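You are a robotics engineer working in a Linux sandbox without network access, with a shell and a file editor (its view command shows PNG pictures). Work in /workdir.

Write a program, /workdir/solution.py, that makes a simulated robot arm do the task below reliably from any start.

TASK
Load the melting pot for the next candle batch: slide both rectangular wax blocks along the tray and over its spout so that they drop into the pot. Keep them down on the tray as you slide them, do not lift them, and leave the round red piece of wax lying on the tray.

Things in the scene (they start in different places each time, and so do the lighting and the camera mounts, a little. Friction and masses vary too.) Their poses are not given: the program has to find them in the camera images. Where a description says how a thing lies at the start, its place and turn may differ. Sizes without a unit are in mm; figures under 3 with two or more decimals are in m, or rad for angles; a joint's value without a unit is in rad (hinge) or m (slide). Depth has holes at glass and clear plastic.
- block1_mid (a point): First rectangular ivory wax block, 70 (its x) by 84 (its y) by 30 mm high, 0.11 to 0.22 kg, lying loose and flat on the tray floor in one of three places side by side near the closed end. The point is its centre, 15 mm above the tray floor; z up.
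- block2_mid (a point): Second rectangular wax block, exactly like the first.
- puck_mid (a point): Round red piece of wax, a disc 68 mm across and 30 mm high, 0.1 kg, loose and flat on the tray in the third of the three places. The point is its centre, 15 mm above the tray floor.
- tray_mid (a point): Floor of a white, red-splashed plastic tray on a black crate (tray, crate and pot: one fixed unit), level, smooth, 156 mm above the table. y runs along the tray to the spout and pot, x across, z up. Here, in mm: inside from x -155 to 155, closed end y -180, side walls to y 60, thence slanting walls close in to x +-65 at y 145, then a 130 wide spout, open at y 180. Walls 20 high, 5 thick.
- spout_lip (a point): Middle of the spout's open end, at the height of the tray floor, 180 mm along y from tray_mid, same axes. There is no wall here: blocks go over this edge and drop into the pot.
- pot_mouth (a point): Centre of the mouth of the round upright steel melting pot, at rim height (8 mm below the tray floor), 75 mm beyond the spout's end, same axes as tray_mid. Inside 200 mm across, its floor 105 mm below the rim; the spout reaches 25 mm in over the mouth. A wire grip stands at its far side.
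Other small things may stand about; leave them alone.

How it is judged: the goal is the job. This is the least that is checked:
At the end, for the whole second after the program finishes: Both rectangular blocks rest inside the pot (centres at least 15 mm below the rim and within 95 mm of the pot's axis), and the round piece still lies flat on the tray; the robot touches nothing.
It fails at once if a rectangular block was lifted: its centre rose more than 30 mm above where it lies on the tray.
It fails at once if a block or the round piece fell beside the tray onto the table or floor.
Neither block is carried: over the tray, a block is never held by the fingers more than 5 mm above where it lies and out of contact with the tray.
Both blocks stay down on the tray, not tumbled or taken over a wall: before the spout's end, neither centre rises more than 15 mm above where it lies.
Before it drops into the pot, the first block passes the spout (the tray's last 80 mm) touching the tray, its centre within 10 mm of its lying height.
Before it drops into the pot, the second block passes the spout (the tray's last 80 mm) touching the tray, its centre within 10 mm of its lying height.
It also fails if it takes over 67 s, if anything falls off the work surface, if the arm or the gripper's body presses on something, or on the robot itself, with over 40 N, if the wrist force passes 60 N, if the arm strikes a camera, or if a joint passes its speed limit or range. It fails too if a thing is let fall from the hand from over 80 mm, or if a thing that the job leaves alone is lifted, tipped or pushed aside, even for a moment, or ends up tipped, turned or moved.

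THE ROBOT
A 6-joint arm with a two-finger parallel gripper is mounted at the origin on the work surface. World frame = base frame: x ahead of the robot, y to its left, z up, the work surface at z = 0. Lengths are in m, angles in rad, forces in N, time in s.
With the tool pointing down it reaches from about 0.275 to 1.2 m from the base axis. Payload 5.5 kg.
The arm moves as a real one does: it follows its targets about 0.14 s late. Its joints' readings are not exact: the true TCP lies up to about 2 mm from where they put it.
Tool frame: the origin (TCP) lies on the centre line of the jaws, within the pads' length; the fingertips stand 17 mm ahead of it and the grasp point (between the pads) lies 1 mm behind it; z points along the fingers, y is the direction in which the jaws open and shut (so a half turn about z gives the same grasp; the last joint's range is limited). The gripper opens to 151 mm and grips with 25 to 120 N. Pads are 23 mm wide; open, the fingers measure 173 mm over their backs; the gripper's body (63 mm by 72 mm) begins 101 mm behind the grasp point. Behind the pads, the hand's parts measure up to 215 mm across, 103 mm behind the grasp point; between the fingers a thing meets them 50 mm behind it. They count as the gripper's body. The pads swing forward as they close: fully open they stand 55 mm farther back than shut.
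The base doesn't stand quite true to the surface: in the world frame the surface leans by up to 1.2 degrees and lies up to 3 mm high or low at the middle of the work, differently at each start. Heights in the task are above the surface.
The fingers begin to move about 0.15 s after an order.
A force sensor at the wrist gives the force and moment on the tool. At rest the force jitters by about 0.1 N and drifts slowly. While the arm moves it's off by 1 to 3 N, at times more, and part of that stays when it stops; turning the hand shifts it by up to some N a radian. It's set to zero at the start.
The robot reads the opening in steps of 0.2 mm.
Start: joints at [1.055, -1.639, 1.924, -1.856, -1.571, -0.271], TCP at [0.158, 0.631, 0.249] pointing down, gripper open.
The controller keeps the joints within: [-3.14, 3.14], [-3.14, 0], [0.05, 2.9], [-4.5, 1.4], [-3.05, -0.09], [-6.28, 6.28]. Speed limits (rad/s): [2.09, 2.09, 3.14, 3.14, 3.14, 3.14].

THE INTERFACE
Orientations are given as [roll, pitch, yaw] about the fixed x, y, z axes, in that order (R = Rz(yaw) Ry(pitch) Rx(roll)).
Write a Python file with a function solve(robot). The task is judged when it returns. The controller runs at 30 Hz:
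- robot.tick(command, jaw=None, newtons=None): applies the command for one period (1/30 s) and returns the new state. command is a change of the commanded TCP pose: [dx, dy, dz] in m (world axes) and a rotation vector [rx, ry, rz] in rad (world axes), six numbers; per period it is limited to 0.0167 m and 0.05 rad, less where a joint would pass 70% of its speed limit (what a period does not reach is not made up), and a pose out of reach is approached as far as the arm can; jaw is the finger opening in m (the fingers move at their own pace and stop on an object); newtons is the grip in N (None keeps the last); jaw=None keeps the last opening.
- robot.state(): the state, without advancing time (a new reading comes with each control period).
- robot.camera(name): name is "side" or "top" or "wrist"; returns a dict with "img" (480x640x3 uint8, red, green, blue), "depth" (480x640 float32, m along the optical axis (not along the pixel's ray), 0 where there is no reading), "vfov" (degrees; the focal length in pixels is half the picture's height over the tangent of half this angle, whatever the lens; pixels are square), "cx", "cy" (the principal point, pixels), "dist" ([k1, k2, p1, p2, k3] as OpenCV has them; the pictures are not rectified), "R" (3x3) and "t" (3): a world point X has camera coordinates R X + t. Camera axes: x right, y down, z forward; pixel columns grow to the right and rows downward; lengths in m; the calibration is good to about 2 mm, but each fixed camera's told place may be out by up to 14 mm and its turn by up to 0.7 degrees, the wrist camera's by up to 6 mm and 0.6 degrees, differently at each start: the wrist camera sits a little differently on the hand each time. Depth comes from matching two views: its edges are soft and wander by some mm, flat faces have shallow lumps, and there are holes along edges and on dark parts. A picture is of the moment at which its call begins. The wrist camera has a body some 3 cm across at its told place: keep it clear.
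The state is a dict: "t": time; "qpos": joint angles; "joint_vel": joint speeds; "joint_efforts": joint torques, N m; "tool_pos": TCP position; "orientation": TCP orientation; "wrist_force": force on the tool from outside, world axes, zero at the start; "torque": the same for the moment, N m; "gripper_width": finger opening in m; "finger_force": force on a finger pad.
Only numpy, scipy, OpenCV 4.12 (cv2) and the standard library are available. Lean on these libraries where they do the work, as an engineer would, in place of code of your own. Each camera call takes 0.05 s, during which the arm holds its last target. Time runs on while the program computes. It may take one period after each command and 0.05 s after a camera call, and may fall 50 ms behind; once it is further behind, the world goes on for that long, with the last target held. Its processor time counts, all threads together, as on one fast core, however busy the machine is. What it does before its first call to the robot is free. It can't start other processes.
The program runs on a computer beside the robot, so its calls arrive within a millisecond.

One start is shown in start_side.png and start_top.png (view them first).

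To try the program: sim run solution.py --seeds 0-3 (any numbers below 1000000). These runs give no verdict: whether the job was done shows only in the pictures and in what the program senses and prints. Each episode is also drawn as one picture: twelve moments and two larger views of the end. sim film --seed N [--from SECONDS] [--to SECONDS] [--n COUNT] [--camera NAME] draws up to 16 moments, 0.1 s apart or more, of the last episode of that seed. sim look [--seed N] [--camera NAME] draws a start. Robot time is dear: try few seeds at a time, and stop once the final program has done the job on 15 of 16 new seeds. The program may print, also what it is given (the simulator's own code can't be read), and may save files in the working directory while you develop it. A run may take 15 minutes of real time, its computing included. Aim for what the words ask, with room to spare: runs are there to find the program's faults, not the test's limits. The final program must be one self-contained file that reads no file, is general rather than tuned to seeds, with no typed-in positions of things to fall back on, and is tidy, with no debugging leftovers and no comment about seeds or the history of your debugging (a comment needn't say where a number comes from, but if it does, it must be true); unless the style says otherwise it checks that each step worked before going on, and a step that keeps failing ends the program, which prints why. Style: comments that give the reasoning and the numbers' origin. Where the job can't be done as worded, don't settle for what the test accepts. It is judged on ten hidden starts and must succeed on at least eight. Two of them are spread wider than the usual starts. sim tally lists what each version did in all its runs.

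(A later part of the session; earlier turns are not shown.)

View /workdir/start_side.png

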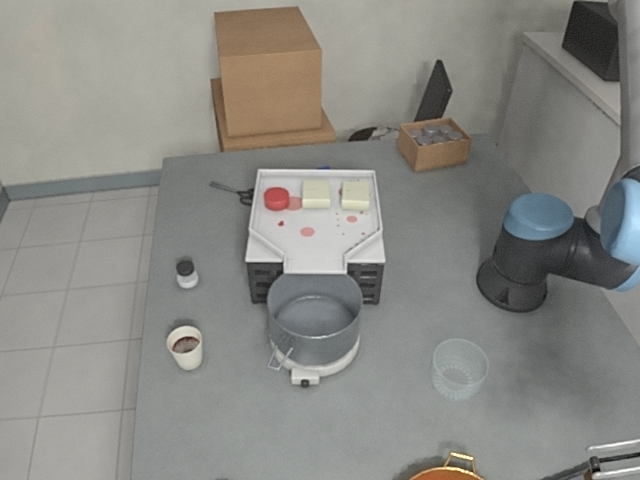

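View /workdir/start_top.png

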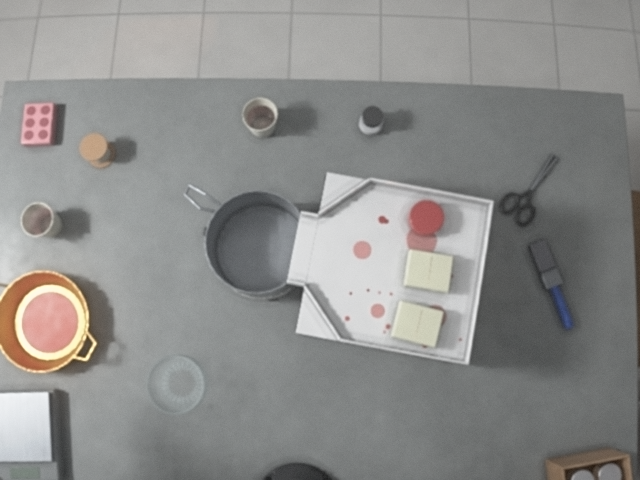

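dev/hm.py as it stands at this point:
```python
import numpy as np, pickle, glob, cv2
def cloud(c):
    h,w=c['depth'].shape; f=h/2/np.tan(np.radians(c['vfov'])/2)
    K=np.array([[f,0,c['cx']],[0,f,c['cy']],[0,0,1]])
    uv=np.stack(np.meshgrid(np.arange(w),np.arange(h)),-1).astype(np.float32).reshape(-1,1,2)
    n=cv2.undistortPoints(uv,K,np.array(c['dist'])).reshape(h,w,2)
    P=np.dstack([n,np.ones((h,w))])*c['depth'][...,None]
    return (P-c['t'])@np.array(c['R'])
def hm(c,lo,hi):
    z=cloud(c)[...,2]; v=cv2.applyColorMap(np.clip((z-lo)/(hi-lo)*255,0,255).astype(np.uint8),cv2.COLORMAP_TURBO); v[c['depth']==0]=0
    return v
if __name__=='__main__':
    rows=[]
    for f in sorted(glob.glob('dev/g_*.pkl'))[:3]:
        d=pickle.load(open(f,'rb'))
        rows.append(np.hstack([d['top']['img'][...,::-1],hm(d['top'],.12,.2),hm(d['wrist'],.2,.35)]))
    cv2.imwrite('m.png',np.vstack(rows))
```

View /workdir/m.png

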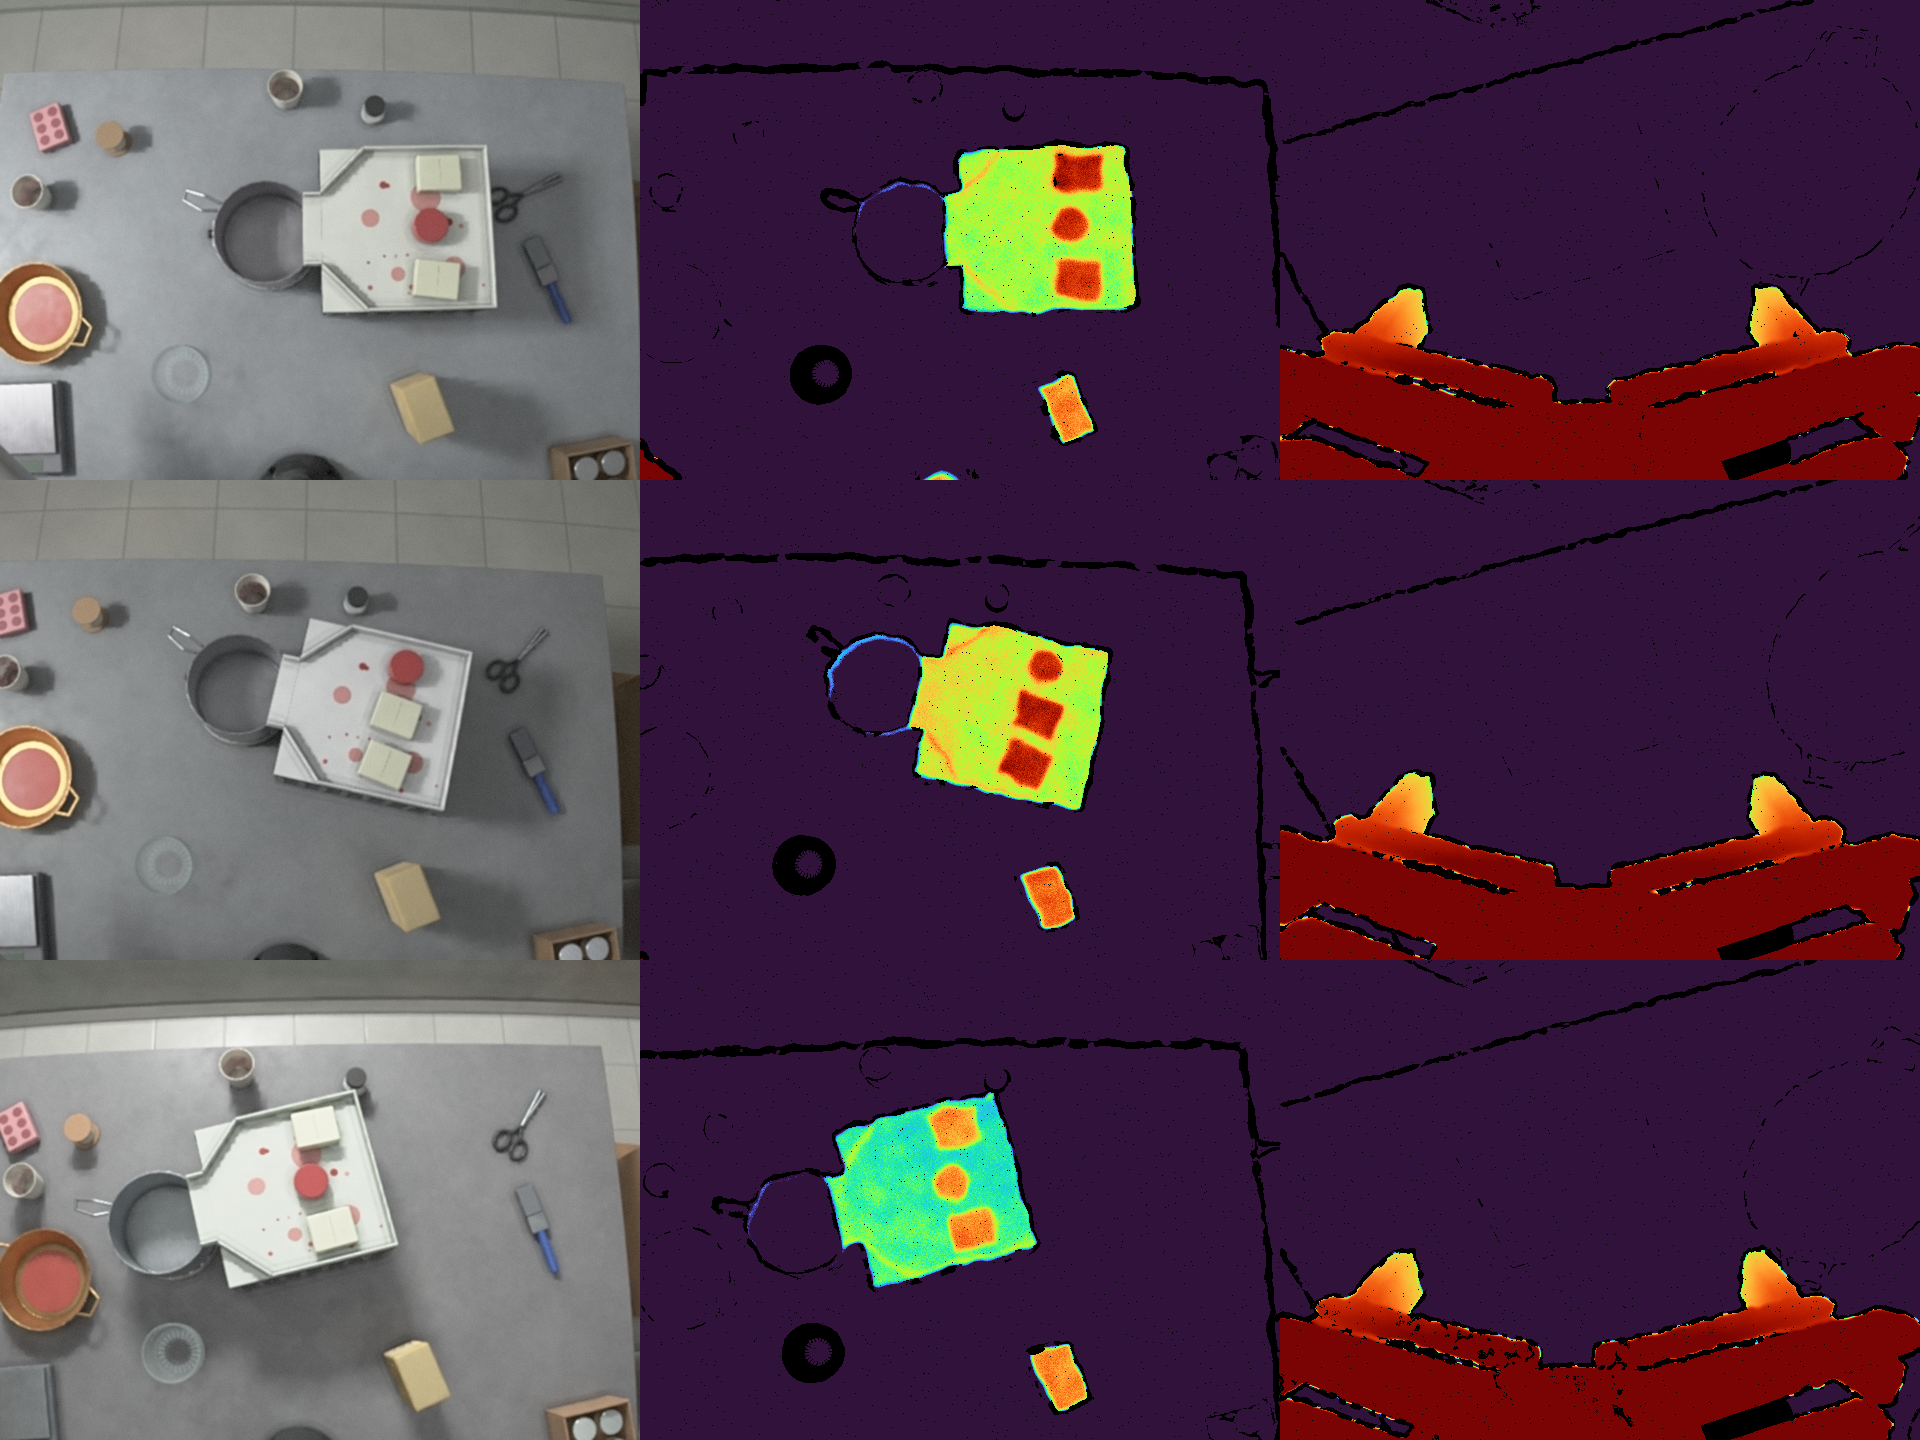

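```bash
cd /workdir; cat > dev/probe.py <<'E'
import numpy as np, pickle, time, cv2
from scipy.spatial.transform import Rotation as Ro
def cloud(c):
    h,w=c['depth'].shape; f=h/2/np.tan(np.radians(c['vfov'])/2)
    K=np.array([[f,0,c['cx']],[0,f,c['cy']],[0,0,1]])
    uv=np.stack(np.meshgrid(np.arange(w),np.arange(h)),-1).astype(np.float32).reshape(-1,1,2)
    n=cv2.undistortPoints(uv,K,np.array(c['dist'])).reshape(h,w,2)
    P=np.dstack([n,np.ones((h,w))])*c['depth'][...,None]
    return (P-c['t'])@np.array(c['R'])
def solve(robot):
    np.set_printoptions(precision=4,suppress=True)
    D={'top':robot.camera('top')}
    P=cloud(D['top']); m=((abs(P[...,2]-.165)<.04)&(D['top']['depth']>0)).astype(np.uint8)
    m=cv2.morphologyEx(m,cv2.MORPH_OPEN,np.ones((3,3)))
    n,l,st,_=cv2.connectedComponentsWithStats(m); k=1+st[1:,4].argmax()
    (cx,cy),wh,a=cv2.minAreaRect(P[l==k][:,:2].astype(np.float32))
    yaw=np.radians((a+45)%90-45+90); print(cx,cy,wh,yaw)
    c=np.array([cx,cy]); e=np.array([np.cos(yaw),np.sin(yaw)])
    s=robot.state(); cur=np.r_[s['tool_pos'],s['orientation'][2]]
    def move(p,yw,jaw=None,v=.3):
        nonlocal cur
        g=np.r_[p,yw]; d=g-cur
        n=int(30*max(1.5*np.linalg.norm(d[:3])/v,1.5*abs(d[3])/1.3,.3))
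        u=np.linspace(0,1,n+1); u=u*u*(3-2*u)
        for du in np.diff(u): robot.tick(np.r_[d[:3]*du,0,0,d[3]*du],jaw)
        for _ in range(10): s=robot.tick(np.zeros(6))
        cur=g; print(s['t'],s['tool_pos']-p,s['orientation'][2]-yw,s['wrist_force'],s['gripper_width'])
    def shot(n): D[n]=robot.camera('wrist'); D[n]['s']=robot.state()
    move(cur[:3]+[0,0,.07],cur[3],.036)
    move(np.r_[c-e*.11,.32],yaw); shot('a')
    move(np.r_[c-e*.14,.24],yaw); shot('b')
    move(np.r_[c-e*.06,.32],yaw+np.pi); shot('c')
    move(np.r_[c+e*.07,.32],yaw); shot('d')
    move(np.r_[c+e*.07,.185],yaw); shot('e')
    f0=robot.state()['wrist_force']
    for i in range(120):
        s=robot.tick([0,0,-.00025,0,0,0]); cur[2]-=.00025
        f=s['wrist_force']-f0
        if i%8==0 or f[2]>.6: print(round(cur[2],4),s['tool_pos'][2].round(4),f)
        if f[2]>3: break
    for i in range(10):
        s=robot.tick([0,0,.0005*(i<8),0,0,0]); cur[2]+=.0005*(i<8); print(round(cur[2],4),s['tool_pos'][2].round(4),s['wrist_force']-f0)
    move(cur[:3]+[0,0,.008],yaw); shot('f')
    pickle.dump(D,open('/workdir/dev/p_%d.pkl'%(time.time_ns()//1000%10**11),'wb'))
E
sim run dev/probe.py --seeds 1-2; cat > dev/v.py <<'E'
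import sys; sys.path.insert(0,'dev')
from hm import *
d=pickle.load(open(sorted(glob.glob('dev/p_*.pkl'))[0],'rb'))
a=[np.vstack([d[k]['img'][...,::-1],hm(d[k],.14,.22)]) for k in 'abcdef']
cv2.imwrite('m.png',np.vstack([np.hstack(a[:3]),np.hstack(a[3:])]))
E
python3 dev/v.py
```

View /workdir/m.png

```text
seed 1: ran (19.38 s)
  peaks (forces smoothed over 0.04 s; joint_speed as a share of its limit): {'wrist_N': 12.82, 'joint_speed': 0.44}
  printed:
    0.5654282569885254 0.034115731716156006 (0.33477115631103516, 0.37765568494796753) 1.8001503231650697
    0.7167 [ 0.0001  0.0001 -0.0001] 1.5230319314607499e-06 [ 0.1994  0.0057 -0.4681] 0.06984
    5.15 [-0.  0. -0.] -4.489704097032643e-05 [0.3086 0.3958 0.2435] 0.036084
    5.9333 [-0.0001  0.0001  0.0001] -6.073313413157422e-05 [ 0.3037  0.3289 -0.1047] 0.036084
    9.9167 [0. 0. 0.] -6.28335291213285 [-1.3597  1.0309  0.0139] 0.036084
    13.9 [ 0. -0.  0.] 0.00017645648475728137 [ 0.4614  0.5036 -0.1787] 0.036084
    14.95 [-0.0001  0.      0.0001] -7.83338604204431e-07 [ 0.2478  0.382  -0.0216] 0.036084
    0.1848 0.185 [-0.1051 -0.0168  0.076 ]
    0.1828 0.1837 [-0.3876  0.3164 -0.4247]
    0.1808 0.1817 [-0.1678 -0.0185 -0.296 ]
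    0.1788 0.1797 [-0.0937 -0.0634 -0.2061]
    0.1768 0.1777 [-0.3867 -0.3208 -0.0858]
    0.1748 0.1757 [-0.2636 -0.1227 -0.053 ]
    0.1727 0.1737 [-0.0382  0.0517 -0.1313]
    0.1707 0.1717 [ 0.1632 -0.0676 -0.1052]
    0.1695 0.1705 [-2.4246  0.1727  7.4625]
    0.17 0.1704 [-5.4854  0.9436 12.4423]
    0.1705 0.1704 [-6.7958  0.8859 13.8557]
    0.171 0.1705 [-5.3869  0.4836  9.8987]
    0.1715 0.1706 [-2.5197  0.226   3.6742]
    0.172 0.1707 [-0.076  -0.0978 -0.276 ]
    0.1725 0.1709 [-0.1359 -0.314  -0.539 ]
    0.173 0.1712 [-0.131  -0.0428 -0.296 ]
    0.1735 0.1717 [-0.3352 -0.3353 -0.8183]
    0.1735 0.1721 [ 0.0433 -0.4677 -0.7831]
    0.1735 0.1726 [-0.0056 -0.3665 -0.2676]
    18.0333 [ 0. -0. -0.] 3.572131327622685e-06 [0.3547 0.4713 0.065 ] 0.036084
seed 2: ran (20.12 s)
  peaks (forces smoothed over 0.04 s; joint_speed as a share of its limit): {'wrist_N': 11.42, 'joint_speed': 0.44}
  printed:
    0.5825240612030029 -0.14789317548274994 (0.38613301515579224, 0.3423301577568054) 1.3552660339845113
    0.7167 [ 0.      0.0001 -0.0001] 8.278767241964857e-06 [ 0.1978  0.1618 -0.4138] 0.06984
    5.8833 [-0.  0. -0.] -4.124605930355685e-06 [ 0.1269 -0.2152  0.1099] 0.036084
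    6.6667 [-0.      0.0001  0.0001] -5.95625233994479e-05 [-0.3053 -0.2842 -0.1912] 0.036084
    10.65 [ 0. -0.  0.] -6.283340530686695 [-0.5748  0.0249 -0.1659] 0.036084
    14.6333 [-0. -0. -0.] 0.0001823654098866978 [ 0.0511 -0.1664  0.2234] 0.036084
    15.6833 [-0.0001  0.      0.0001] 5.168196560711991e-06 [0.0468 0.1029 0.2991] 0.036084
    0.1848 0.185 [-0.0727  0.2631 -0.1101]
    0.1828 0.1837 [-0.0356 -0.2712 -0.0303]
    0.1808 0.1817 [ 0.3249  0.0388 -0.0803]
    0.1788 0.1797 [ 0.3146 -0.4307 -0.2361]
    0.1768 0.1777 [ 0.1597 -0.1812 -0.3213]
    0.1748 0.1757 [ 0.2113  0.3998 -0.6259]
    0.1727 0.1737 [ 0.0468  0.4693 -0.4299]
    0.1707 0.1717 [ 0.0297 -0.4031 -0.3097]
    0.1695 0.1705 [-1.2462  0.2264  4.9089]
    0.17 0.1704 [-4.6597  1.9312 10.1759]
    0.1705 0.1704 [-5.7915  2.328  11.6973]
    0.171 0.1705 [-4.9854  1.621   8.3199]
    0.1715 0.1705 [-2.2465  0.5469  3.1031]
    0.172 0.1707 [-0.1938 -0.1263 -0.6168]
    0.1725 0.1709 [-0.0496 -0.1945 -0.5585]
    0.173 0.1712 [-0.1902 -0.5422 -0.1325]
    0.1735 0.1717 [ 0.175  -0.13   -0.2101]
    0.1735 0.1721 [ 0.0656  0.2786 -0.6043]
    0.1735 0.1726 [ 0.0983  0.2667 -0.2668]
    18.7667 [ 0. -0. -0.] 1.2442951827340565e-05 [ 0.2503 -0.098  -0.0818] 0.036084
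seed 1 drawn, picture: /workdir/pics/film_8_1.png
seed 2 drawn, picture: /workdir/pics/film_8_2.png
2 run
```

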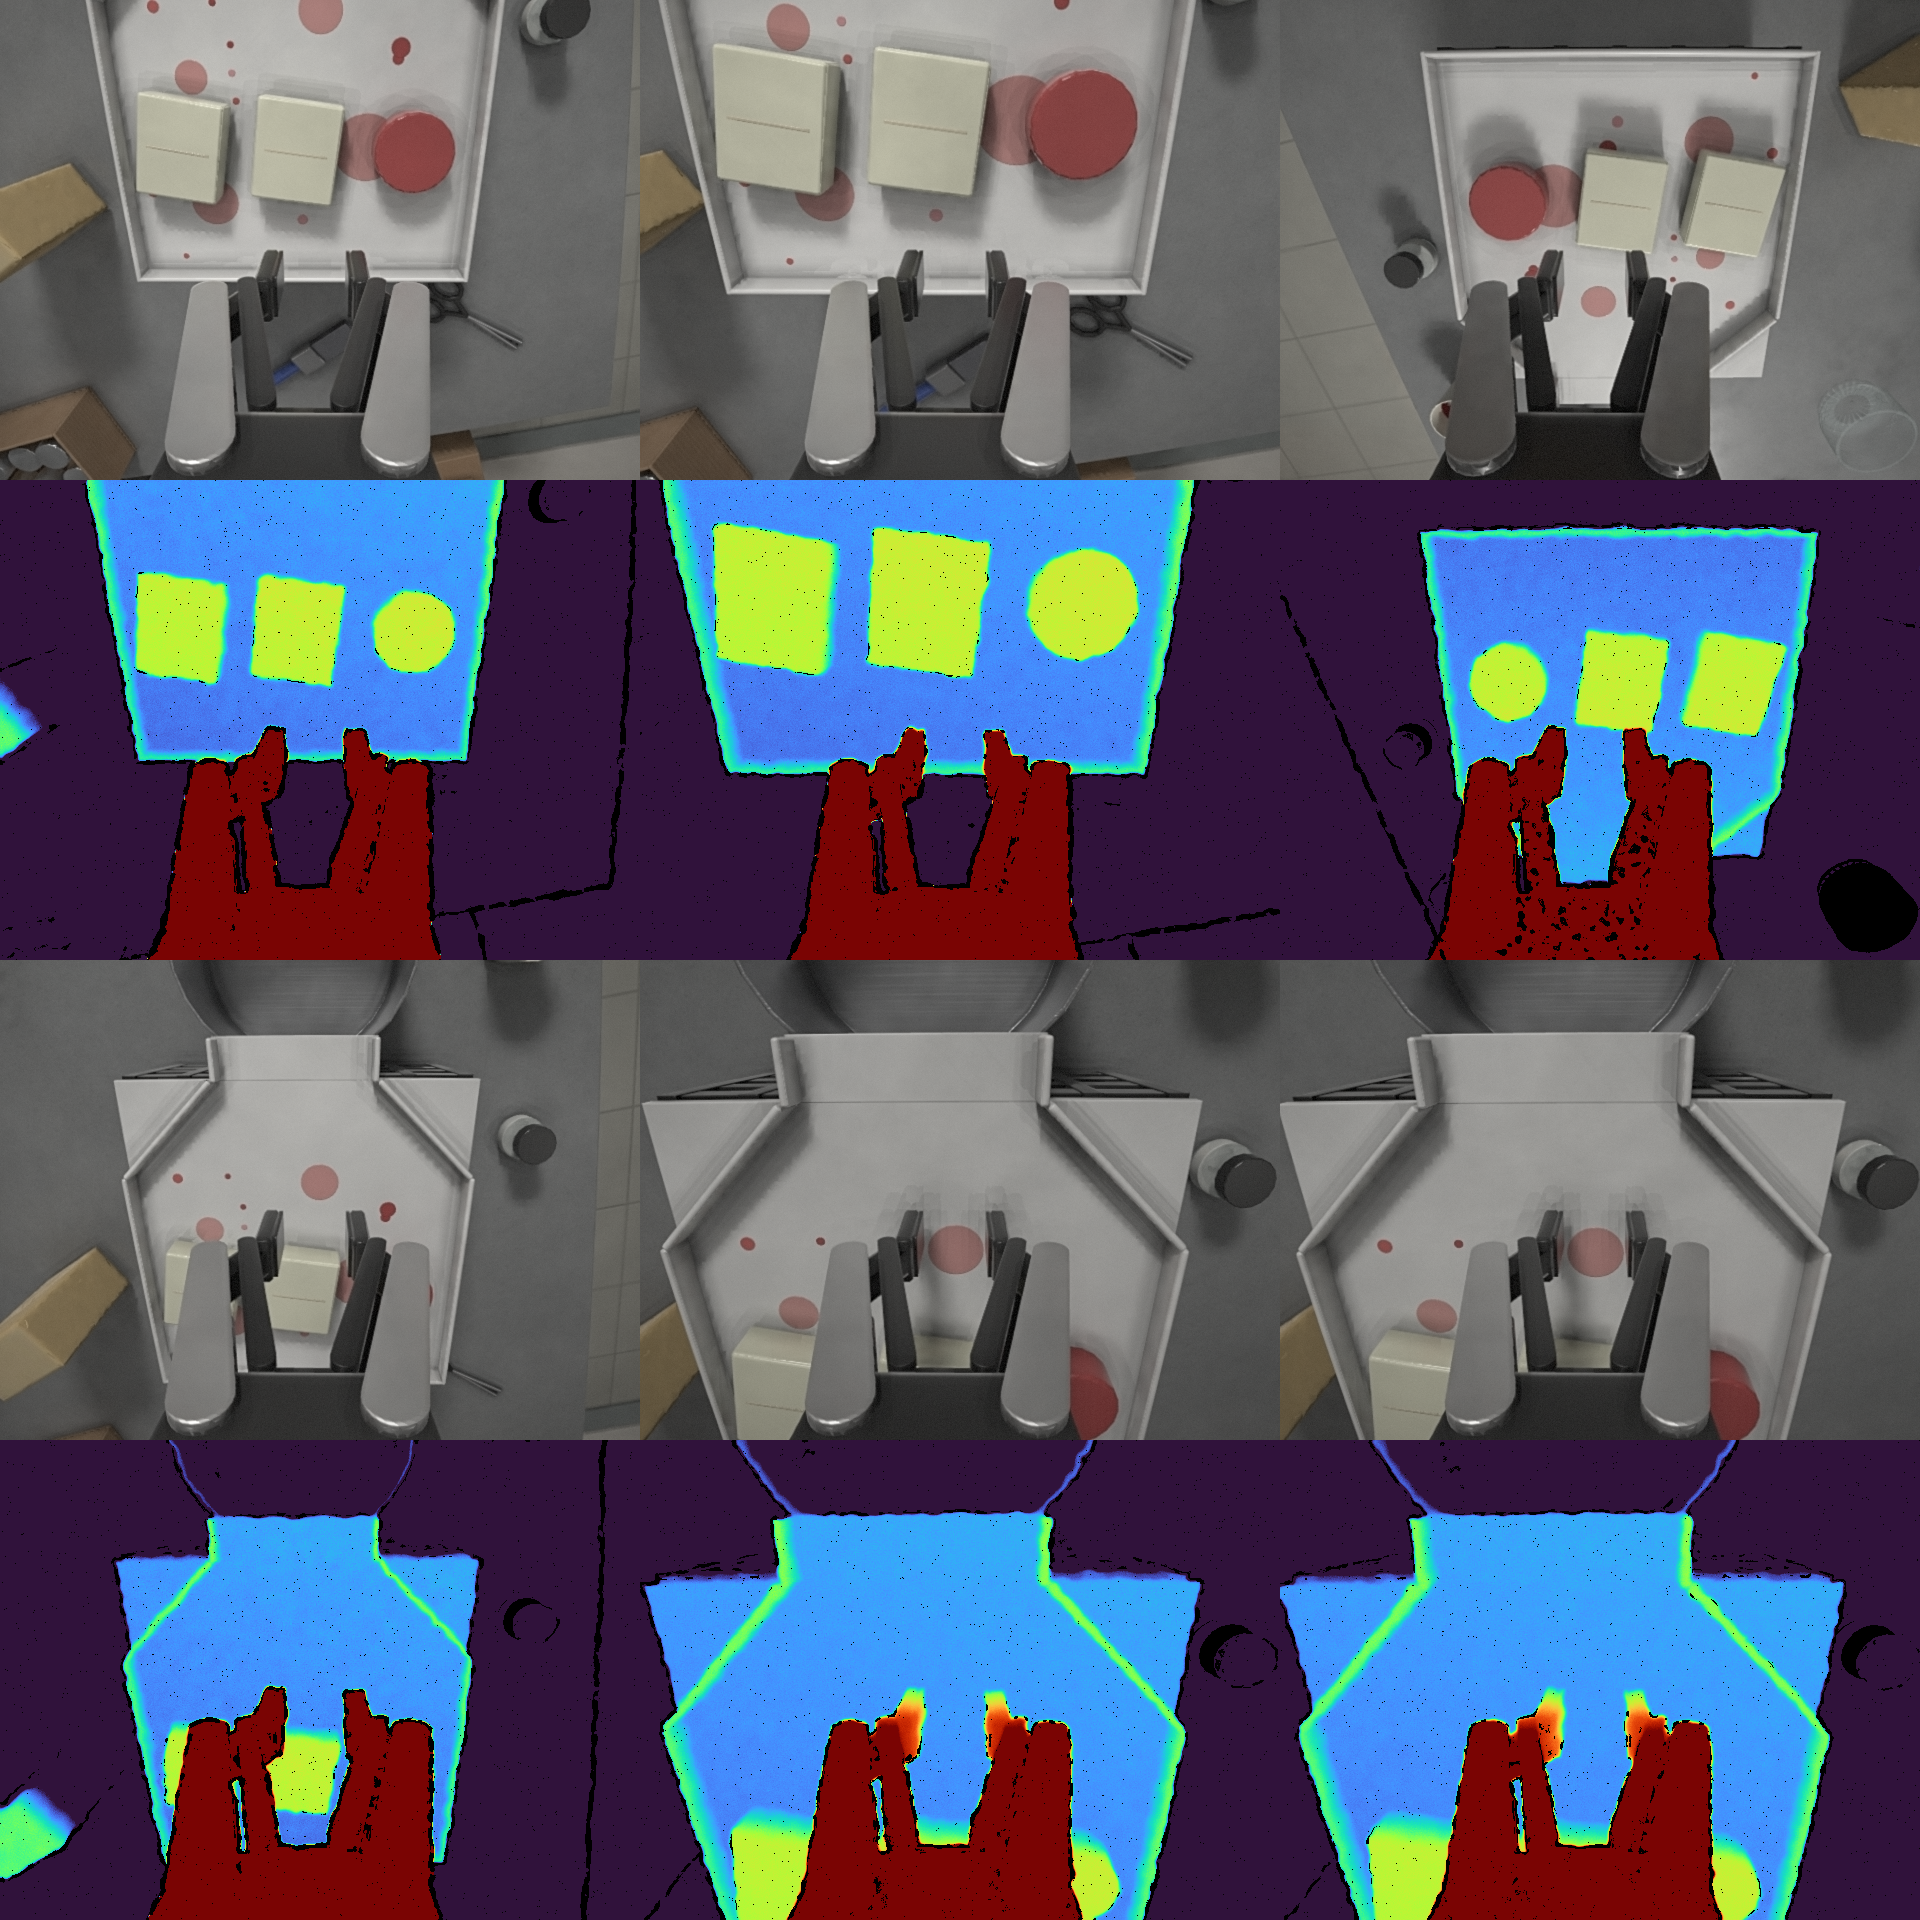

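```bash
cd /workdir; cat > dev/geo.py <<'E'
import sys; sys.path.insert(0,'dev')
from hm import *
from scipy.spatial.transform import Rotation as Ro
np.set_printoptions(precision=1,suppress=True,linewidth=160)
ims=[]
for f in sorted(glob.glob('dev/p_*.pkl')):
    d=pickle.load(open(f,'rb')); print(f)
    c=d['a']; s=c['s']; R=Ro.from_euler('xyz',s['orientation']).as_matrix()
    Q=(cloud(c)-s['tool_pos'])@R*1000
    ok=cv2.erode(((c['depth']>0)&(Q[...,2]<30)).astype(np.uint8),np.ones((3,3)))>0
    q=Q[ok]
    for z in range(20,-110,-6):
        m=(abs(q[:,2]-z)<3)
        if m.sum()>5: print(z,m.sum(),'x',np.percentile(q[m,0],[5,50,95]),'y',np.percentile(q[m,1],[1,99]))
    for k in 'abcdef':
        c=d[k];P=cloud(c); m=(abs(P[...,2]-.156)<.008)&(c['depth']>0); p=P[m]; t=d['f']['s']['tool_pos']
        A=np.c_[p[:,:2]-t[:2],np.ones(len(p))]; w=np.ones(len(p),bool)
        for _ in range(5):
            co=np.linalg.lstsq(A[w],p[w,2],rcond=None)[0]; r=p[:,2]-A@co; w=abs(r)<.002
        h=P[...,2]-((P[...,:2]-t[:2])@co[:2]+co[2]); m=((abs(h-.03)<.004)&(c['depth']>0)).astype(np.uint8)
        n,l,st,_=cv2.connectedComponentsWithStats(m); o=[]
        for j in range(1,n):
            if st[j,4]>3000:
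                r_=cv2.minAreaRect(P[l==j][:,:2].astype(np.float32)*1000); o.append(np.r_[r_[0],r_[1],r_[2],np.median(h[l==j])*1000])
        print(k,co*1000,r[w].std().round(5),*(sorted(o,key=lambda x:x[0]) if k in 'abc' else []))
E
python3 dev/geo.py
```

```text
dev/p_13531821812.pkl
14 8 x [4.2 5.2 6.5] y [-20.4  27.2]
8 64 x [3.3 7.2 8.5] y [-23.8  28.5]
2 150 x [-2.2  7.9  8.9] y [-25.7  29.7]
-4 205 x [-6.4  7.3  8.8] y [-26.6  29.6]
-10 246 x [-7.2  6.9  8.6] y [-26.8  37.7]
-16 265 x [-11.1   6.9   8.2] y [-26.3  36.5]
-22 503 x [-11.5   3.5   8.2] y [-26.9  35.8]
-28 640 x [-10.6   3.6   8.2] y [-31.4  35.7]
-34 315 x [-2.1  8.2  9.2] y [-35.6  37.1]
-40 359 x [1.8 8.4 9.7] y [-36.9  37.1]
-46 533 x [-9.3  8.6 15.7] y [-45.6  46.5]
-52 775 x [-6.   9.4 16.8] y [-46.7  49.8]
-58 853 x [-2.8 15.9 17. ] y [-46.1  48.8]
-64 919 x [ 6.1 16.  17. ] y [-44.9  47.1]
-70 984 x [ 3.2 15.9 16.9] y [-44.2  45.5]
-76 1092 x [ 4.8 16.  17.1] y [-42.5  45.3]
-82 1293 x [ 6.5 15.9 17. ] y [-41.5  43.2]
-88 1410 x [ 7.  16.  17.1] y [-39.7  42. ]
-94 1529 x [ 8.  16.  17.1] y [-38.6  40.7]
-100 1751 x [ 8.3 15.9 17.1] y [-37.4  39.3]
-106 2049 x [ 6.3 15.9 17.1] y [-36.1  38.4]
a [ 11.3  15.2 156.6] 0.00082 [ 457.2 -186.5   84.4   70.3   67.5   29.9] [ 551.8 -210.    82.8   68.5   70.3   30. ] [ 647.9 -231.    65.    63.9   82.2   29.9]
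b [ 11.2  15.  156.7] 0.00076 [ 456.  -187.    83.7   72.1   67.6   30. ] [ 551.6 -210.4   83.6   70.4   69.4   30.1] [ 647.4 -231.5   65.1   66.3   59.5   29.9]
c [  2.8  17.4 156.4] 0.00081 [ 453.8 -177.7   83.    70.3   68.2   29.9] [ 549.1 -201.4   83.8   70.1   70.7   30. ] [ 645.2 -222.7   64.7   63.2   37.8   29.8]
d [ 10.7  15.  156. ] 0.00081
e [ 10.3  15.7 156.1] 0.00068
f [ 10.2  15.8 156.1] 0.00068
dev/p_13532477401.pkl
8 35 x [4.1 9.  9.7] y [-29.2  22.7]
2 138 x [-0.1  9.6 10.5] y [-30.2  23.6]
-4 189 x [-3.2  9.4 10.5] y [-31.6  22.9]
-10 213 x [-4.9  9.1 10. ] y [-31.9  23.5]
-16 223 x [-5.6  8.9 10. ] y [-32.9  22.6]
-22 344 x [-8.1  7.3 10. ] y [-35.3  21.7]
-28 703 x [-9.2  4.3 10.5] y [-38.4  24.4]
-34 416 x [-5.4  9.2 11.8] y [-43.3  31. ]
-40 397 x [ 3.6 10.7 11.9] y [-45.1  43.1]
-46 403 x [ 1.4 10.9 17.2] y [-51.1  45.2]
-52 906 x [-6.  11.4 18.9] y [-52.9  44.3]
-58 929 x [-0.4 12.1 19.3] y [-52.   44.1]
-64 954 x [ 2.9 18.  19.3] y [-50.5  42.7]
-70 936 x [-6.3 18.3 19.3] y [-49.3  41. ]
-76 1094 x [-3.1 18.4 19.5] y [-48.6  40.1]
-82 1308 x [ 0.2 18.4 19.4] y [-47.4  38.8]
-88 1417 x [ 7.9 18.2 19.2] y [-46.1  37.6]
-94 1583 x [ 8.6 18.1 19.3] y [-44.1  36.4]
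-100 1827 x [ 8.8 18.2 19.3] y [-42.3  34.9]
-106 1997 x [ 8.8 18.3 19.4] y [-41.5  33.7]
a [-16.8  -1.4 157.9] 0.00082 [484.4 -77.2  70.   84.2  13.2  29.9] [578.3 -39.3  64.2  64.3  35.2  29.8] [685.1 -50.   70.1  83.1  10.7  29.9]
b [-16.6  -1.6 157.8] 0.00076 [485.1 -77.9  72.5  83.6  13.6  29.9] [578.9 -39.5  64.2  65.   27.9  29.8] [685.7 -50.9  70.6  84.2  10.9  29.9]
c [-11.3   6.  158.8] 0.00081 [492.6 -70.1  70.2  84.1  14.4  30. ] [586.4 -32.8  63.9  63.4  76.8  29.8] [692.9 -42.7  71.5  83.2  10.8  29.9]
d [-17.6  -1.3 157.8] 0.0008
e [-18.   -0.7 157.8] 0.00068
f [-17.8  -0.7 157.8] 0.00068
```

```bash
cd /workdir; cat > solution.py <<'E'
"""Slide both wax blocks along the tray and over its spout into the melting pot.

The blocks are never gripped. The two fingers, a little apart, push on a block's rear
face: with two contact points the block follows the hand through gentle curves.

1. The top camera finds the tray roughly.
2. Two wrist views, half a turn apart, fix the tray and the wrist camera's mounting error.
3. Each block is pushed along a curve clear of walls and other pieces up to the spout,
   checked there, pushed over the lip, and looked for in the pot.

Units are m, rad, N and s. Plans are made in the tray's frame (x across, y towards the
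spout, z up from its floor). A heading is a turn about z, zero towards the spout.
"""
import itertools
from collections import namedtuple

import cv2
import numpy as np
from scipy.cluster.vq import kmeans2
from scipy.ndimage import map_coordinates
from scipy.optimize import least_squares
from scipy.spatial.transform import Rotation

# Sizes from the task description.
TRAY_HEIGHT = 0.156
LIP_Y = 0.180
WALL_THICKNESS = 0.005
WALLS = np.array([(-.065, .180), (-.065, .145), (-.155, .060), (-.155, -.180),
                  (.155, -.180), (.155, .060), (.065, .145), (.065, .180)])  # inner faces
BLOCK_WIDTH, BLOCK_LENGTH, PIECE_HEIGHT = 0.070, 0.084, 0.030
DISC_RADIUS = 0.034
POT_CENTRE, POT_RADIUS = np.array([0.0, 0.255]), 0.100
RIM_Z = -0.008
POT_FLOOR_Z = RIM_Z - 0.105
PAD_HALF_WIDTH = 0.0115
FINGER_THICKNESS = 0.011    # (173 mm over the backs - 151 mm opening) / 2
RATE = 30
TIME_LIMIT = 67.0

# The fingers span 58 mm at this opening: a wide base that still fits a 70 mm face.
JAW = 0.036
FINGER_HALF_SPAN = JAW / 2 + FINGER_THICKNESS
TIP_AHEAD = 0.015           # 17 mm when shut; the pads swing back about 2 mm at JAW

# Heights of the fingertips above the tray floor.
PUSH_Z = 0.011              # clear of the floor despite 6 mm of camera error, yet low on the block
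HOVER_Z = 0.045             # 15 mm above the pieces
SURVEY_Z = 0.150            # the wrist camera sees the tray's whole width from here

TRAVEL_SPEED, TURN_SPEED = 0.40, 1.35   # peaks, under the controller's 0.5 m/s and 1.5 rad/s
LOWER_SPEED = 0.035
PUSH_SPEED = 0.09
TIP_OFF_SPEED = 0.06
# Sliding a block takes about 2 N at most and the sensor is off by 1 to 3 N in motion.
CONTACT_FORCE = 8.0

CLEARANCE = 0.015           # a path is not rewarded for keeping more room than this
STAGE_Y = 0.135             # the block is checked here, its centre 45 mm short of the lip
MAX_FAILURES = 3

Block = namedtuple("Block", "centre heading")       # heading of the long axis
Scene = namedtuple("Scene", "blocks disc")
Push = namedtuple("Push", "centres headings reach standoff")


class StepFailed(Exception):
    """A step did not work; the message says why."""


# ---------------------------------------------------------------- geometry

def rigid(rotation, position):
    frame = np.eye(4)
    frame[:3, :3], frame[:3, 3] = rotation.as_matrix(), position
    return frame


def planar(x, y, turn):
    return rigid(Rotation.from_euler("z", turn), [x, y, 0])


def transform(frame, points):
    return points @ frame[:3, :3].T + frame[:3, 3]


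def yaw_of(frame):
    return np.arctan2(frame[1, 0], frame[0, 0])


def wrap(angle, period=2 * np.pi):
    return (angle + period / 2) % period - period / 2


def ahead(heading):
    """Unit vector(s) along a heading."""
    return np.stack([-np.sin(heading), np.cos(heading)], axis=-1)


def place(outline, centres, headings):
    """Points given as (right, forward) offsets, placed at one or more poses."""
    forward = ahead(headings)[..., None, :]
    right = ahead(headings - np.pi / 2)[..., None, :]
    return centres[..., None, :] + outline[:, :1] * right + outline[:, 1:] * forward


def rectangle(half_width, half_length, per_side=8):
    """Points round a rectangle, in order."""
    corners = np.array([(-1, -1), (1, -1), (1, 1), (-1, 1), (-1, -1)]) * (half_width, half_length)
    return np.vstack([np.linspace(a, b, per_side, endpoint=False)
                      for a, b in zip(corners, corners[1:])])


def wall_offset(xy):
    """Distance from the middle of the nearest wall, positive towards the inside."""
    start, edge = WALLS[:-1], np.diff(WALLS, axis=0)
    inward = edge[:, ::-1] * (-1, 1) / np.linalg.norm(edge, axis=1, keepdims=True)
    rel = xy[:, None] - start
    along = np.clip((rel * edge).sum(-1) / (edge ** 2).sum(-1), 0, 1)
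    nearest = np.linalg.norm(rel - along[..., None] * edge, axis=-1).argmin(1)
    return (rel[np.arange(len(xy)), nearest] * inward[nearest]).sum(-1) + WALL_THICKNESS / 2


# ---------------------------------------------------------------- motion

class Arm:
    """Moves the hand, always pointing down. A pose is world (x, y, z, yaw)."""

    def __init__(self, robot):
        self.robot = robot
        state = robot.state()
        self.target = np.r_[state["tool_pos"], state["orientation"][2]]

    def lag(self):
        """What the hand still has to go to reach its target."""
        state = self.robot.state()
        return np.r_[self.target[:3] - state["tool_pos"],
                     wrap(self.target[3] - state["orientation"][2])]

    def step_to(self, pose):
        change = pose - self.target
        self.target = np.array(pose)
        return self.robot.tick(np.r_[change[:3], 0, 0, change[3]], JAW)

    def wait(self, seconds):
        for _ in range(round(seconds * RATE)):
            self.step_to(self.target)

    def follow(self, poses, speed, guarded=False):
        """Run through the poses and settle. A guarded move gives up on a hard contact."""
        path = np.vstack([self.target, poses])
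        change = np.diff(path, axis=0)
        clock = np.r_[0, np.cumsum(np.maximum(np.linalg.norm(change[:, :3], axis=1) / speed,
                                              abs(change[:, 3]) / TURN_SPEED))]
        # Constant speed, smoothed over 0.3 s at both ends.
        ticks = max(1, int(np.ceil(clock[-1] * RATE)))
        progress = np.cumsum(np.convolve(np.ones(ticks), np.ones(9)))
        rest_force = np.array(self.robot.state()["wrist_force"])
        for moment in progress / progress[-1] * clock[-1]:
            state = self.step_to(np.array([np.interp(moment, clock, axis) for axis in path.T]))
            force = np.linalg.norm(state["wrist_force"] - rest_force)
            if guarded and force > CONTACT_FORCE:
                # The target runs ahead of the hand: take it back to just behind the hand.
                self.step_to(self.target - 1.2 * self.lag())
                self.wait(0.3)
                raise StepFailed(f"the fingers met {force:.0f} N of resistance")
        self.wait(0.3)      # twice the arm's lag

    def move(self, pose, speed=TRAVEL_SPEED, guarded=False):
        """Move straight to a pose, making up for whatever the controller clipped."""
        for _ in range(3):
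            self.follow([pose], speed, guarded)
            lag = self.lag()
            if np.linalg.norm(lag[:3]) < 0.002 and abs(lag[3]) < 0.01:
                return
            self.wait(0.3)
            self.target = self.target - self.lag()
        raise StepFailed("the arm does not reach its target")


# ---------------------------------------------------------------- vision

def point_cloud(shot, stride=1):
    """World points of a picture, with NaN where there is no depth."""
    height, width = shot["depth"].shape
    focal = height / 2 / np.tan(np.radians(shot["vfov"]) / 2)
    lens = np.array([[focal, 0, shot["cx"]], [0, focal, shot["cy"]], [0, 0, 1]])
    pixels = np.dstack(np.meshgrid(np.arange(0, width, stride), np.arange(0, height, stride)))
    rays = cv2.undistortPoints(pixels.reshape(-1, 1, 2).astype(np.float32), lens,
                               np.asarray(shot["dist"], float)).reshape(pixels.shape)
    depth = shot["depth"][::stride, ::stride]
    depth = np.where(depth > 0, depth, np.nan)[..., None]
    return (np.dstack([rays * depth, depth]) - shot["t"]) @ np.asarray(shot["R"])


def regions(mask, min_pixels):
    """Connected regions of a mask, largest first, without pinholes, specks or thin lines."""
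    kernel = np.ones((3, 3), np.uint8)
    clean = cv2.morphologyEx(mask.astype(np.uint8), cv2.MORPH_CLOSE, kernel)
    clean = cv2.morphologyEx(clean, cv2.MORPH_OPEN, kernel)
    _, labels, stats, _ = cv2.connectedComponentsWithStats(clean)
    sizes = stats[1:, cv2.CC_STAT_AREA]
    return [mask & (labels == i + 1) for i in np.argsort(-sizes) if sizes[i] >= min_pixels]


def bounding_box(xy):
    """Centre, short side, long side and the long side's heading."""
    centre, (a, b), degrees = cv2.minAreaRect(xy.astype(np.float32))
    heading = np.radians(degrees) + (np.pi / 2 if a > b else 0)
    return np.array(centre), min(a, b), max(a, b), wrap(heading, np.pi)


def find_tray_roughly(shot):
    """Tray frame from the top camera, good to that camera's error of 2 to 3 cm."""
    cloud = point_cloud(shot)
    # Floor to piece tops, with 25 mm to spare for the camera's error and the table's lean.
    plateau = abs(cloud[..., 2] - TRAY_HEIGHT - PIECE_HEIGHT / 2) < 0.040
    for region in regions(plateau, 5000):
        points = cloud[region]
        centre, short, long, heading = bounding_box(points[:, :2])
        if not (0.29 < short < 0.40 and 0.33 < long < 0.45):    # the tray is 0.32 by 0.365
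            continue
        frames = [planar(*centre, heading + turn) for turn in np.arange(4) * np.pi / 2]

        def beside_spout(frame):
            """Points in the two corners that are empty at the spout's end."""
            x, y, _ = transform(np.linalg.inv(frame), points).T
            return np.count_nonzero((y > 0.155) & (abs(x) > 0.085)) \
                - np.count_nonzero((y > 0.155) & (abs(x) < 0.055))

        frame = min(frames, key=beside_spout)
        frame[2, 3] = np.median(points[:, 2])
        return frame
    raise StepFailed("the top camera does not show the tray")


def fit_tray(cloud, guess):
    """Refine the tray frame on a wrist view: first the floor's plane, then the walls."""
    x, y, z = np.moveaxis(transform(np.linalg.inv(guess), cloud), -1, 0)
    floor = (abs(x) < 0.13) & (abs(y) < 0.15) & (abs(z) < 0.04)
    if np.count_nonzero(floor) < 2000:
        raise StepFailed("the wrist camera does not show the tray's floor")
    terms, heights = np.c_[x[floor], y[floor], np.ones(floor.sum())], z[floor]
    plane = np.array([0, 0, np.percentile(heights, 25)])    # pieces only ever stand above it
    for band in (0.010, 0.004, 0.002):
        near = abs(heights - terms @ plane) < band
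        plane = np.linalg.lstsq(terms[near], heights[near], rcond=None)[0]
    level = guess @ rigid(Rotation.from_rotvec([plane[1], -plane[0], 0]), [0, 0, plane[2]])

    points = transform(np.linalg.inv(level), cloud)
    x, y, z = np.moveaxis(points, -1, 0)
    # The soft edges of the pieces and the hand pass through wall height too.
    taller = cv2.dilate((z > 0.025).astype(np.uint8), np.ones((9, 9), np.uint8)) > 0
    tops = points[(z > 0.013) & ~taller & (abs(x) < 0.20) & (abs(y) < 0.22)]
    if len(tops) < 200:
        raise StepFailed("the wrist camera does not show the tray's walls")

    def misfit(shift):
        return wall_offset(transform(np.linalg.inv(planar(*shift)), tops)[:, :2])

    shift = np.zeros(3)
    for scale in (0.015, 0.003):
        shift = least_squares(misfit, shift, loss="cauchy", f_scale=scale).x
    if np.median(abs(misfit(shift))) > 0.004:
        raise StepFailed("the walls seen do not match the tray")
    return level @ planar(*shift)


def find_pieces(points, image):
    """The blocks and the disc that lie in full view, from points in the tray's frame."""
    x, y, z = np.moveaxis(points, -1, 0)
    # Only the pieces' tops are higher than the 20 mm walls.
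    tops = (abs(z - PIECE_HEIGHT) < 0.006) & (abs(x) < 0.16) & (y > -0.185) & (y < LIP_Y + 0.05)
    red = image[..., 0] > 1.35 * image[..., 1]
    blocks, disc = [], None
    for region in regions(tops & red, 300):
        centre, radius = cv2.minEnclosingCircle(points[region][:, :2].astype(np.float32))
        if abs(radius - DISC_RADIUS) < 0.005:
            disc = np.array(centre)
    for region in regions(tops & ~red, 300):
        parts = [points[region][:, :2]]
        if bounding_box(parts[0])[2] > 1.8 * BLOCK_WIDTH:       # two blocks that touch
            label = kmeans2(parts[0], 2, minit="++", rng=0)[1]
            parts = [parts[0][label == i] for i in (0, 1)]
        for part in parts:
            centre, short, long, heading = bounding_box(part)
            if abs(short - BLOCK_WIDTH) < 0.008 and abs(long - BLOCK_LENGTH) < 0.008:
                blocks.append(Block(centre, heading))
    return Scene(blocks, disc)


# ---------------------------------------------------------------- planning

def clearance_map(other_blocks, disc):
    """A function giving the distance of points from walls and pieces (negative inside them)."""
    def cells(xy):
        return np.round((xy + 0.25) * 1000).astype(np.int32)    # 1 mm cells, tray in the middle

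    free = np.zeros((500, 500), np.uint8)
    beyond_lip = [(.065, .250), (-.065, .250)]
    cv2.fillPoly(free, [cells(np.vstack([WALLS, beyond_lip]))], 1)
    for block in other_blocks:
        corners = rectangle(BLOCK_WIDTH / 2, BLOCK_LENGTH / 2, 1)
        cv2.fillPoly(free, [cells(place(corners, block.centre, block.heading))], 0)
    cv2.circle(free, cells(disc).tolist(), round(DISC_RADIUS * 1000), 0, -1)
    field = (cv2.distanceTransform(free, cv2.DIST_L2, 5)
             - cv2.distanceTransform(1 - free, cv2.DIST_L2, 5)) / 1000

    def clearance(xy):
        rows_and_columns = np.moveaxis((xy[..., ::-1] + 0.25) * 1000, -1, 0)
        return map_coordinates(field, rows_and_columns, order=1, mode="nearest")

    return clearance


def curve(start, heading, lead_in, lead_out, drift, stage_x, stage_heading):
    """Centres and headings of a block along a cubic Bezier curve to the spout.

    The block faces along the curve, apart from a drift angle that fades on the way.
    """
    end = np.array([stage_x, STAGE_Y])
    knots = np.array([start, start + lead_in * ahead(heading + drift),
                      end - lead_out * ahead(stage_heading), end])
    u = np.linspace(0, 1, 40)[:, None]
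    v = 1 - u
    centres = np.hstack([v ** 3, 3 * v * v * u, 3 * v * u * u, u ** 3]) @ knots
    tangents = np.hstack([v * v, 2 * v * u, u * u]) @ np.diff(knots, axis=0)
    return centres, np.arctan2(-tangents[:, 0], tangents[:, 1]) - drift * v[:, 0] ** 2


def plan_push(block, other_blocks, disc):
    """The push that keeps most room round block and fingers while turning least."""
    clearance = clearance_map(other_blocks, disc)
    # Push on the face that is turned most squarely away from the spout.
    heading = wrap(block.heading, np.pi / 2)
    lengthwise = abs(wrap(heading - block.heading, np.pi)) < np.pi / 4
    width, length = (BLOCK_WIDTH, BLOCK_LENGTH) if lengthwise else (BLOCK_LENGTH, BLOCK_WIDTH)
    reach = length / 2 + PAD_HALF_WIDTH         # from the TCP to the block's centre
    fingers = rectangle(FINGER_HALF_SPAN, PAD_HALF_WIDTH, 6) - (0, reach)
    outline = np.vstack([rectangle(width / 2, length / 2), fingers])

    # The fingers come down 10 mm behind the block, or midway if the gap is tighter.
    standoffs = np.linspace(0.001, 0.010, 10)
    room = np.minimum(standoffs, clearance(place(
        fingers, block.centre - standoffs[:, None] * ahead(heading), np.array(heading))).min(1))
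    if room.max() < 0.002:
        raise StepFailed("there is no room for the fingers behind the block")

    span = STAGE_Y - block.centre[1]
    leads = span * np.array([0.15, 0.25, 0.35, 0.45, 0.55])
    drifts = np.radians([-10, -5, 0, 5, 10])    # sticks to the pads at a friction of 0.2 or more
    options = [curve(block.centre, heading, lead_in, lead_out, drift, 0.0, 0.0)
               for lead_in, lead_out, drift in itertools.product(leads, leads, drifts)]
    centres, headings = map(np.array, zip(*options))
    gaps = clearance(place(outline, centres, headings)).min(-1)
    steps = np.diff(centres, axis=1)
    bend = (abs(np.diff(headings, axis=1)) / np.linalg.norm(steps, axis=-1)).max(1)
    drift = abs(np.arctan2(-steps[:, 0, 0], steps[:, 0, 1]) - heading)
    # Friction resists turning at about 30 mm from the block's centre, so a curve of radius r
    # moves the push (30 mm)^2 / r off centre; it must stay well between the fingers.
    off_centre = 0.030 ** 2 * bend / FINGER_HALF_SPAN
    crowding = (np.maximum(1 - gaps / CLEARANCE, 0) ** 2).mean(1)
    best = np.argmin(10 * crowding + off_centre ** 2 + drift ** 2)
    if gaps[best].min() < min(0.002, gaps[best, 0] - 0.001):
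        raise StepFailed("there is no free way from the block to the spout")
    return Push(centres[best], headings[best], reach, standoffs[room.argmax()])


# ---------------------------------------------------------------- the job

class Job:
    def __init__(self, robot):
        self.robot = robot
        self.arm = Arm(robot)
        self.tray = None            # tray frame in the world
        self.mount = np.eye(4)      # correction of wrist points, in the tool's frame
        self.disc = None

    def pose(self, xy, tip_height, heading):
        """World pose of the hand; its camera leads the way along the heading."""
        position = transform(self.tray, np.r_[xy, tip_height + TIP_AHEAD])
        return np.r_[position, yaw_of(self.tray) + np.pi / 2 + heading]

    def rise(self, tip_height):
        """Go straight up, unless the fingertips are that high already."""
        lack = tip_height + TIP_AHEAD - transform(np.linalg.inv(self.tray), self.arm.target[:3])[2]
        if lack > 0.002:
            self.arm.move(self.arm.target + (0, 0, lack, 0))

    def wrist_view(self):
        """Corrected world points without the fingers, their colours, and the tool's frame."""
        state = self.robot.state()
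        shot = self.robot.camera("wrist")
        tool = rigid(Rotation.from_euler("xyz", state["orientation"]), state["tool_pos"])
        local = transform(self.mount @ np.linalg.inv(tool), point_cloud(shot, 2))
        x, y, z = np.moveaxis(local, -1, 0)
        local[(abs(x) < PAD_HALF_WIDTH + 0.001) & (abs(y) < FINGER_HALF_SPAN + 0.01)
              & (z < TIP_AHEAD)] = np.nan
        return transform(tool, local), shot["img"][::2, ::2], tool

    def look(self):
        cloud, image, _ = self.wrist_view()
        return transform(np.linalg.inv(self.tray), cloud), image

    def locate_tray(self):
        """Find the tray, and the wrist camera's mounting error along with it.

        The error turns with the hand, so it cancels in the mean of two opposite views.
        """
        self.mount = np.eye(4)
        self.tray = find_tray_roughly(self.robot.camera("top"))
        self.rise(SURVEY_Z)
        fits = []
        # Both views take in the closed end and the side walls.
        for y, heading in ((-0.06, -np.pi), (-0.12, 0.0)):
            self.arm.move(self.pose((0, y), SURVEY_Z, heading))
            cloud, _, tool = self.wrist_view()
            fits.append(fit_tray(cloud, self.tray))
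        turn = Rotation.from_matrix([fit[:3, :3] for fit in fits]).mean()
        self.tray = rigid(turn, np.mean([fit[:3, 3] for fit in fits], axis=0))
        self.mount = np.linalg.inv(tool) @ self.tray @ np.linalg.inv(fits[-1]) @ tool
        if np.linalg.norm(self.mount[:3, 3]) > 0.015:   # 6 mm and 0.6 degrees make under 10 mm
            raise StepFailed("the two wrist views of the tray disagree")

    def survey(self, expected):
        """The blocks on the tray; a second view takes in the spout if any is missing."""
        self.rise(HOVER_Z)
        blocks = []
        for y in (-0.12, 0.04):
            self.arm.move(self.pose((0, y), SURVEY_Z, 0.0))
            scene = find_pieces(*self.look())
            if scene.disc is not None:
                self.disc = scene.disc
            blocks += [new for new in scene.blocks
                       if all(np.linalg.norm(new.centre - old.centre) > 0.03 for old in blocks)]
            if len(blocks) >= expected:
                break
        if self.disc is None:
            raise StepFailed("the round piece is not to be seen on the tray")
        return blocks

    def block_near(self, centre):
        for block in find_pieces(*self.look()).blocks:
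            if np.linalg.norm(block.centre - centre) < 0.025:
                return block
        raise StepFailed("the block is not in front of the fingers")

    def push_to_spout(self, block, other_blocks):
        push = plan_push(block, other_blocks, self.disc)
        behind = push.centres - push.reach * ahead(push.headings)
        heading = push.headings[0]
        start = behind[0] - push.standoff * ahead(heading)
        self.arm.move(self.pose(start, HOVER_Z, heading))
        seen = self.block_near(block.centre)
        print("hover", seen.centre - block.centre, np.degrees(seen.heading - block.heading))
        self.arm.move(self.pose(start, PUSH_Z, heading), LOWER_SPEED, guarded=True)
        self.arm.follow([self.pose(xy, PUSH_Z, h) for xy, h in zip(behind, push.headings)],
                        PUSH_SPEED, guarded=True)
        seen = self.block_near(push.centres[-1])
        print("stage", seen.centre - push.centres[-1], np.degrees(seen.heading - push.headings[-1]))
        return push

    def push_over_lip(self, push):
        heading = push.headings[-1]
        end = push.centres[-1] + (LIP_Y + 0.025 - STAGE_Y - push.reach) * ahead(heading)
        self.arm.move(self.pose(end, PUSH_Z, heading), TIP_OFF_SPEED, guarded=True)

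    def check_pot(self):
        self.rise(HOVER_Z)
        self.arm.move(self.pose((0, LIP_Y + 0.02), 0.08, 0.0))
        points, image = self.look()
        inside = np.linalg.norm(points[..., :2] - POT_CENTRE, axis=-1) < POT_RADIUS - 0.008
        inside &= points[..., 1] > LIP_Y + 0.006
        print("pot", np.percentile(points[inside][:, 2] - POT_FLOOR_Z, [5, 50, 80, 90, 99]))

    def run(self):
        self.locate_tray()
        for remaining in (2, 1):
            blocks = self.survey(remaining)
            print(blocks, self.disc)
            blocks.sort(key=lambda block: abs(block.centre[0]))
            self.push_over_lip(self.push_to_spout(blocks[0], blocks[1:]))
            self.check_pot()


def solve(robot):
    try:
        Job(robot).run()
    except StepFailed as reason:
        print(f"Stopped: {reason}.")
E
cat > dev/off.py <<'E'
import sys,glob,pickle,time; sys.path.insert(0,'.')
from solution import *
np.set_printoptions(precision=4,suppress=True,linewidth=160)
for f in sorted(glob.glob('dev/g_*.pkl')):
    t=time.time();T=find_tray_roughly(pickle.load(open(f,'rb'))['top']); print(T[:3,3],np.degrees(yaw_of(T)),time.time()-t)
for f in sorted(glob.glob('dev/p_*.pkl')):
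    d=pickle.load(open(f,'rb')); T=find_tray_roughly(d['top']); print(T[:3,3],np.degrees(yaw_of(T)))
    for k in 'abcd':
        t=time.time();c=point_cloud(d[k],2);F=fit_tray(c,T); t1=time.time()-t
        s=find_pieces(transform(np.linalg.inv(F),c),d[k]['img'][::2,::2])
        print(k,F[:3,3],np.degrees(yaw_of(F)).round(2),round(t1,3),[(b.centre,np.degrees(b.heading).round(1)) for b in s.blocks],s.disc)
        if k=='a':
            for i in (0,1):
                t=time.time();p=plan_push(s.blocks[i],[s.blocks[1-i]],s.disc); print(time.time()-t,p.standoff,np.degrees(p.headings[::4]).round())
E
python3 dev/off.py
```

```text
[ 0.5532 -0.195   0.1619] 3.414552450180049 0.054686784744262695
[ 0.5798 -0.1478  0.1661] -10.294029235839858 0.03760075569152832
[0.5645 0.0349 0.1512] 13.309112548828132 0.03525972366333008
[ 0.5665 -0.1764  0.1583] -13.558677673339817 0.03553485870361328
[ 0.4852 -0.1411  0.1519] -6.692619323730485 0.03854250907897949
[ 0.5512 -0.182   0.148 ] -12.143913269042953 0.03661942481994629
[ 0.58   -0.1483  0.1661] -10.09045410156249
a [ 0.5661 -0.1502  0.1552] -12.23 0.054 [(array([-0.0989, -0.0589]), np.float64(-9.7)), (array([-0.0014, -0.0609]), np.float64(-7.7))] [ 0.0974 -0.0618]
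0.02259516716003418 0.01 [-10. -19. -28. -36. -41. -43. -40. -32. -21.  -9.]
0.022484540939331055 0.01 [-8. -6. -3. -1.  1.  2.  3.  3.  3.  1.]
b [ 0.5647 -0.1501  0.1553] -11.52 0.075 [(array([-0.0994, -0.0577]), np.float64(-11.4)), (array([-0.0009, -0.0615]), np.float64(-10.2))] [ 0.0982 -0.0631]
c [ 0.562  -0.1413  0.1552] -11.35 0.046 [(array([-0.001 , -0.0605]), np.float64(-8.7)), (array([-0.0997, -0.0559]), np.float64(-10.6))] [ 0.0972 -0.0613]
d [ 0.5643 -0.151   0.1546] -12.13 0.035 [(array([ 0.0007, -0.0611]), np.float64(-10.2))] None
[0.5638 0.0351 0.1512] 13.789899826049808
a [0.5676 0.0146 0.1577] 12.92 0.049 [(array([-0.1021, -0.0711]), np.float64(0.1)), (array([ 0.1005, -0.0901]), np.float64(-2.9))] [-0.0017 -0.0556]
0.02007293701171875 0.01 [  0. -13. -24. -33. -38. -40. -37. -31. -21.  -9.]
0.02010655403137207 0.01 [-3.  9. 21. 30. 36. 37. 35. 29. 20.  9.]
b [0.5638 0.0351 0.1577] 13.79 0.064 [(array([-0.1042, -0.0908]), np.float64(0.0)), (array([ 0.0978, -0.1129]), np.float64(-3.1))] [-0.0039 -0.0763]
c [0.5749 0.0176 0.158 ] 13.83 0.035 [(array([ 0.1002, -0.0867]), np.float64(-4.0)), (array([-0.1014, -0.0648]), np.float64(-0.0))] [-0.0005 -0.0513]
d [0.5665 0.0147 0.1576] 12.34 0.034 [] [-0.0004 -0.0555]
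```

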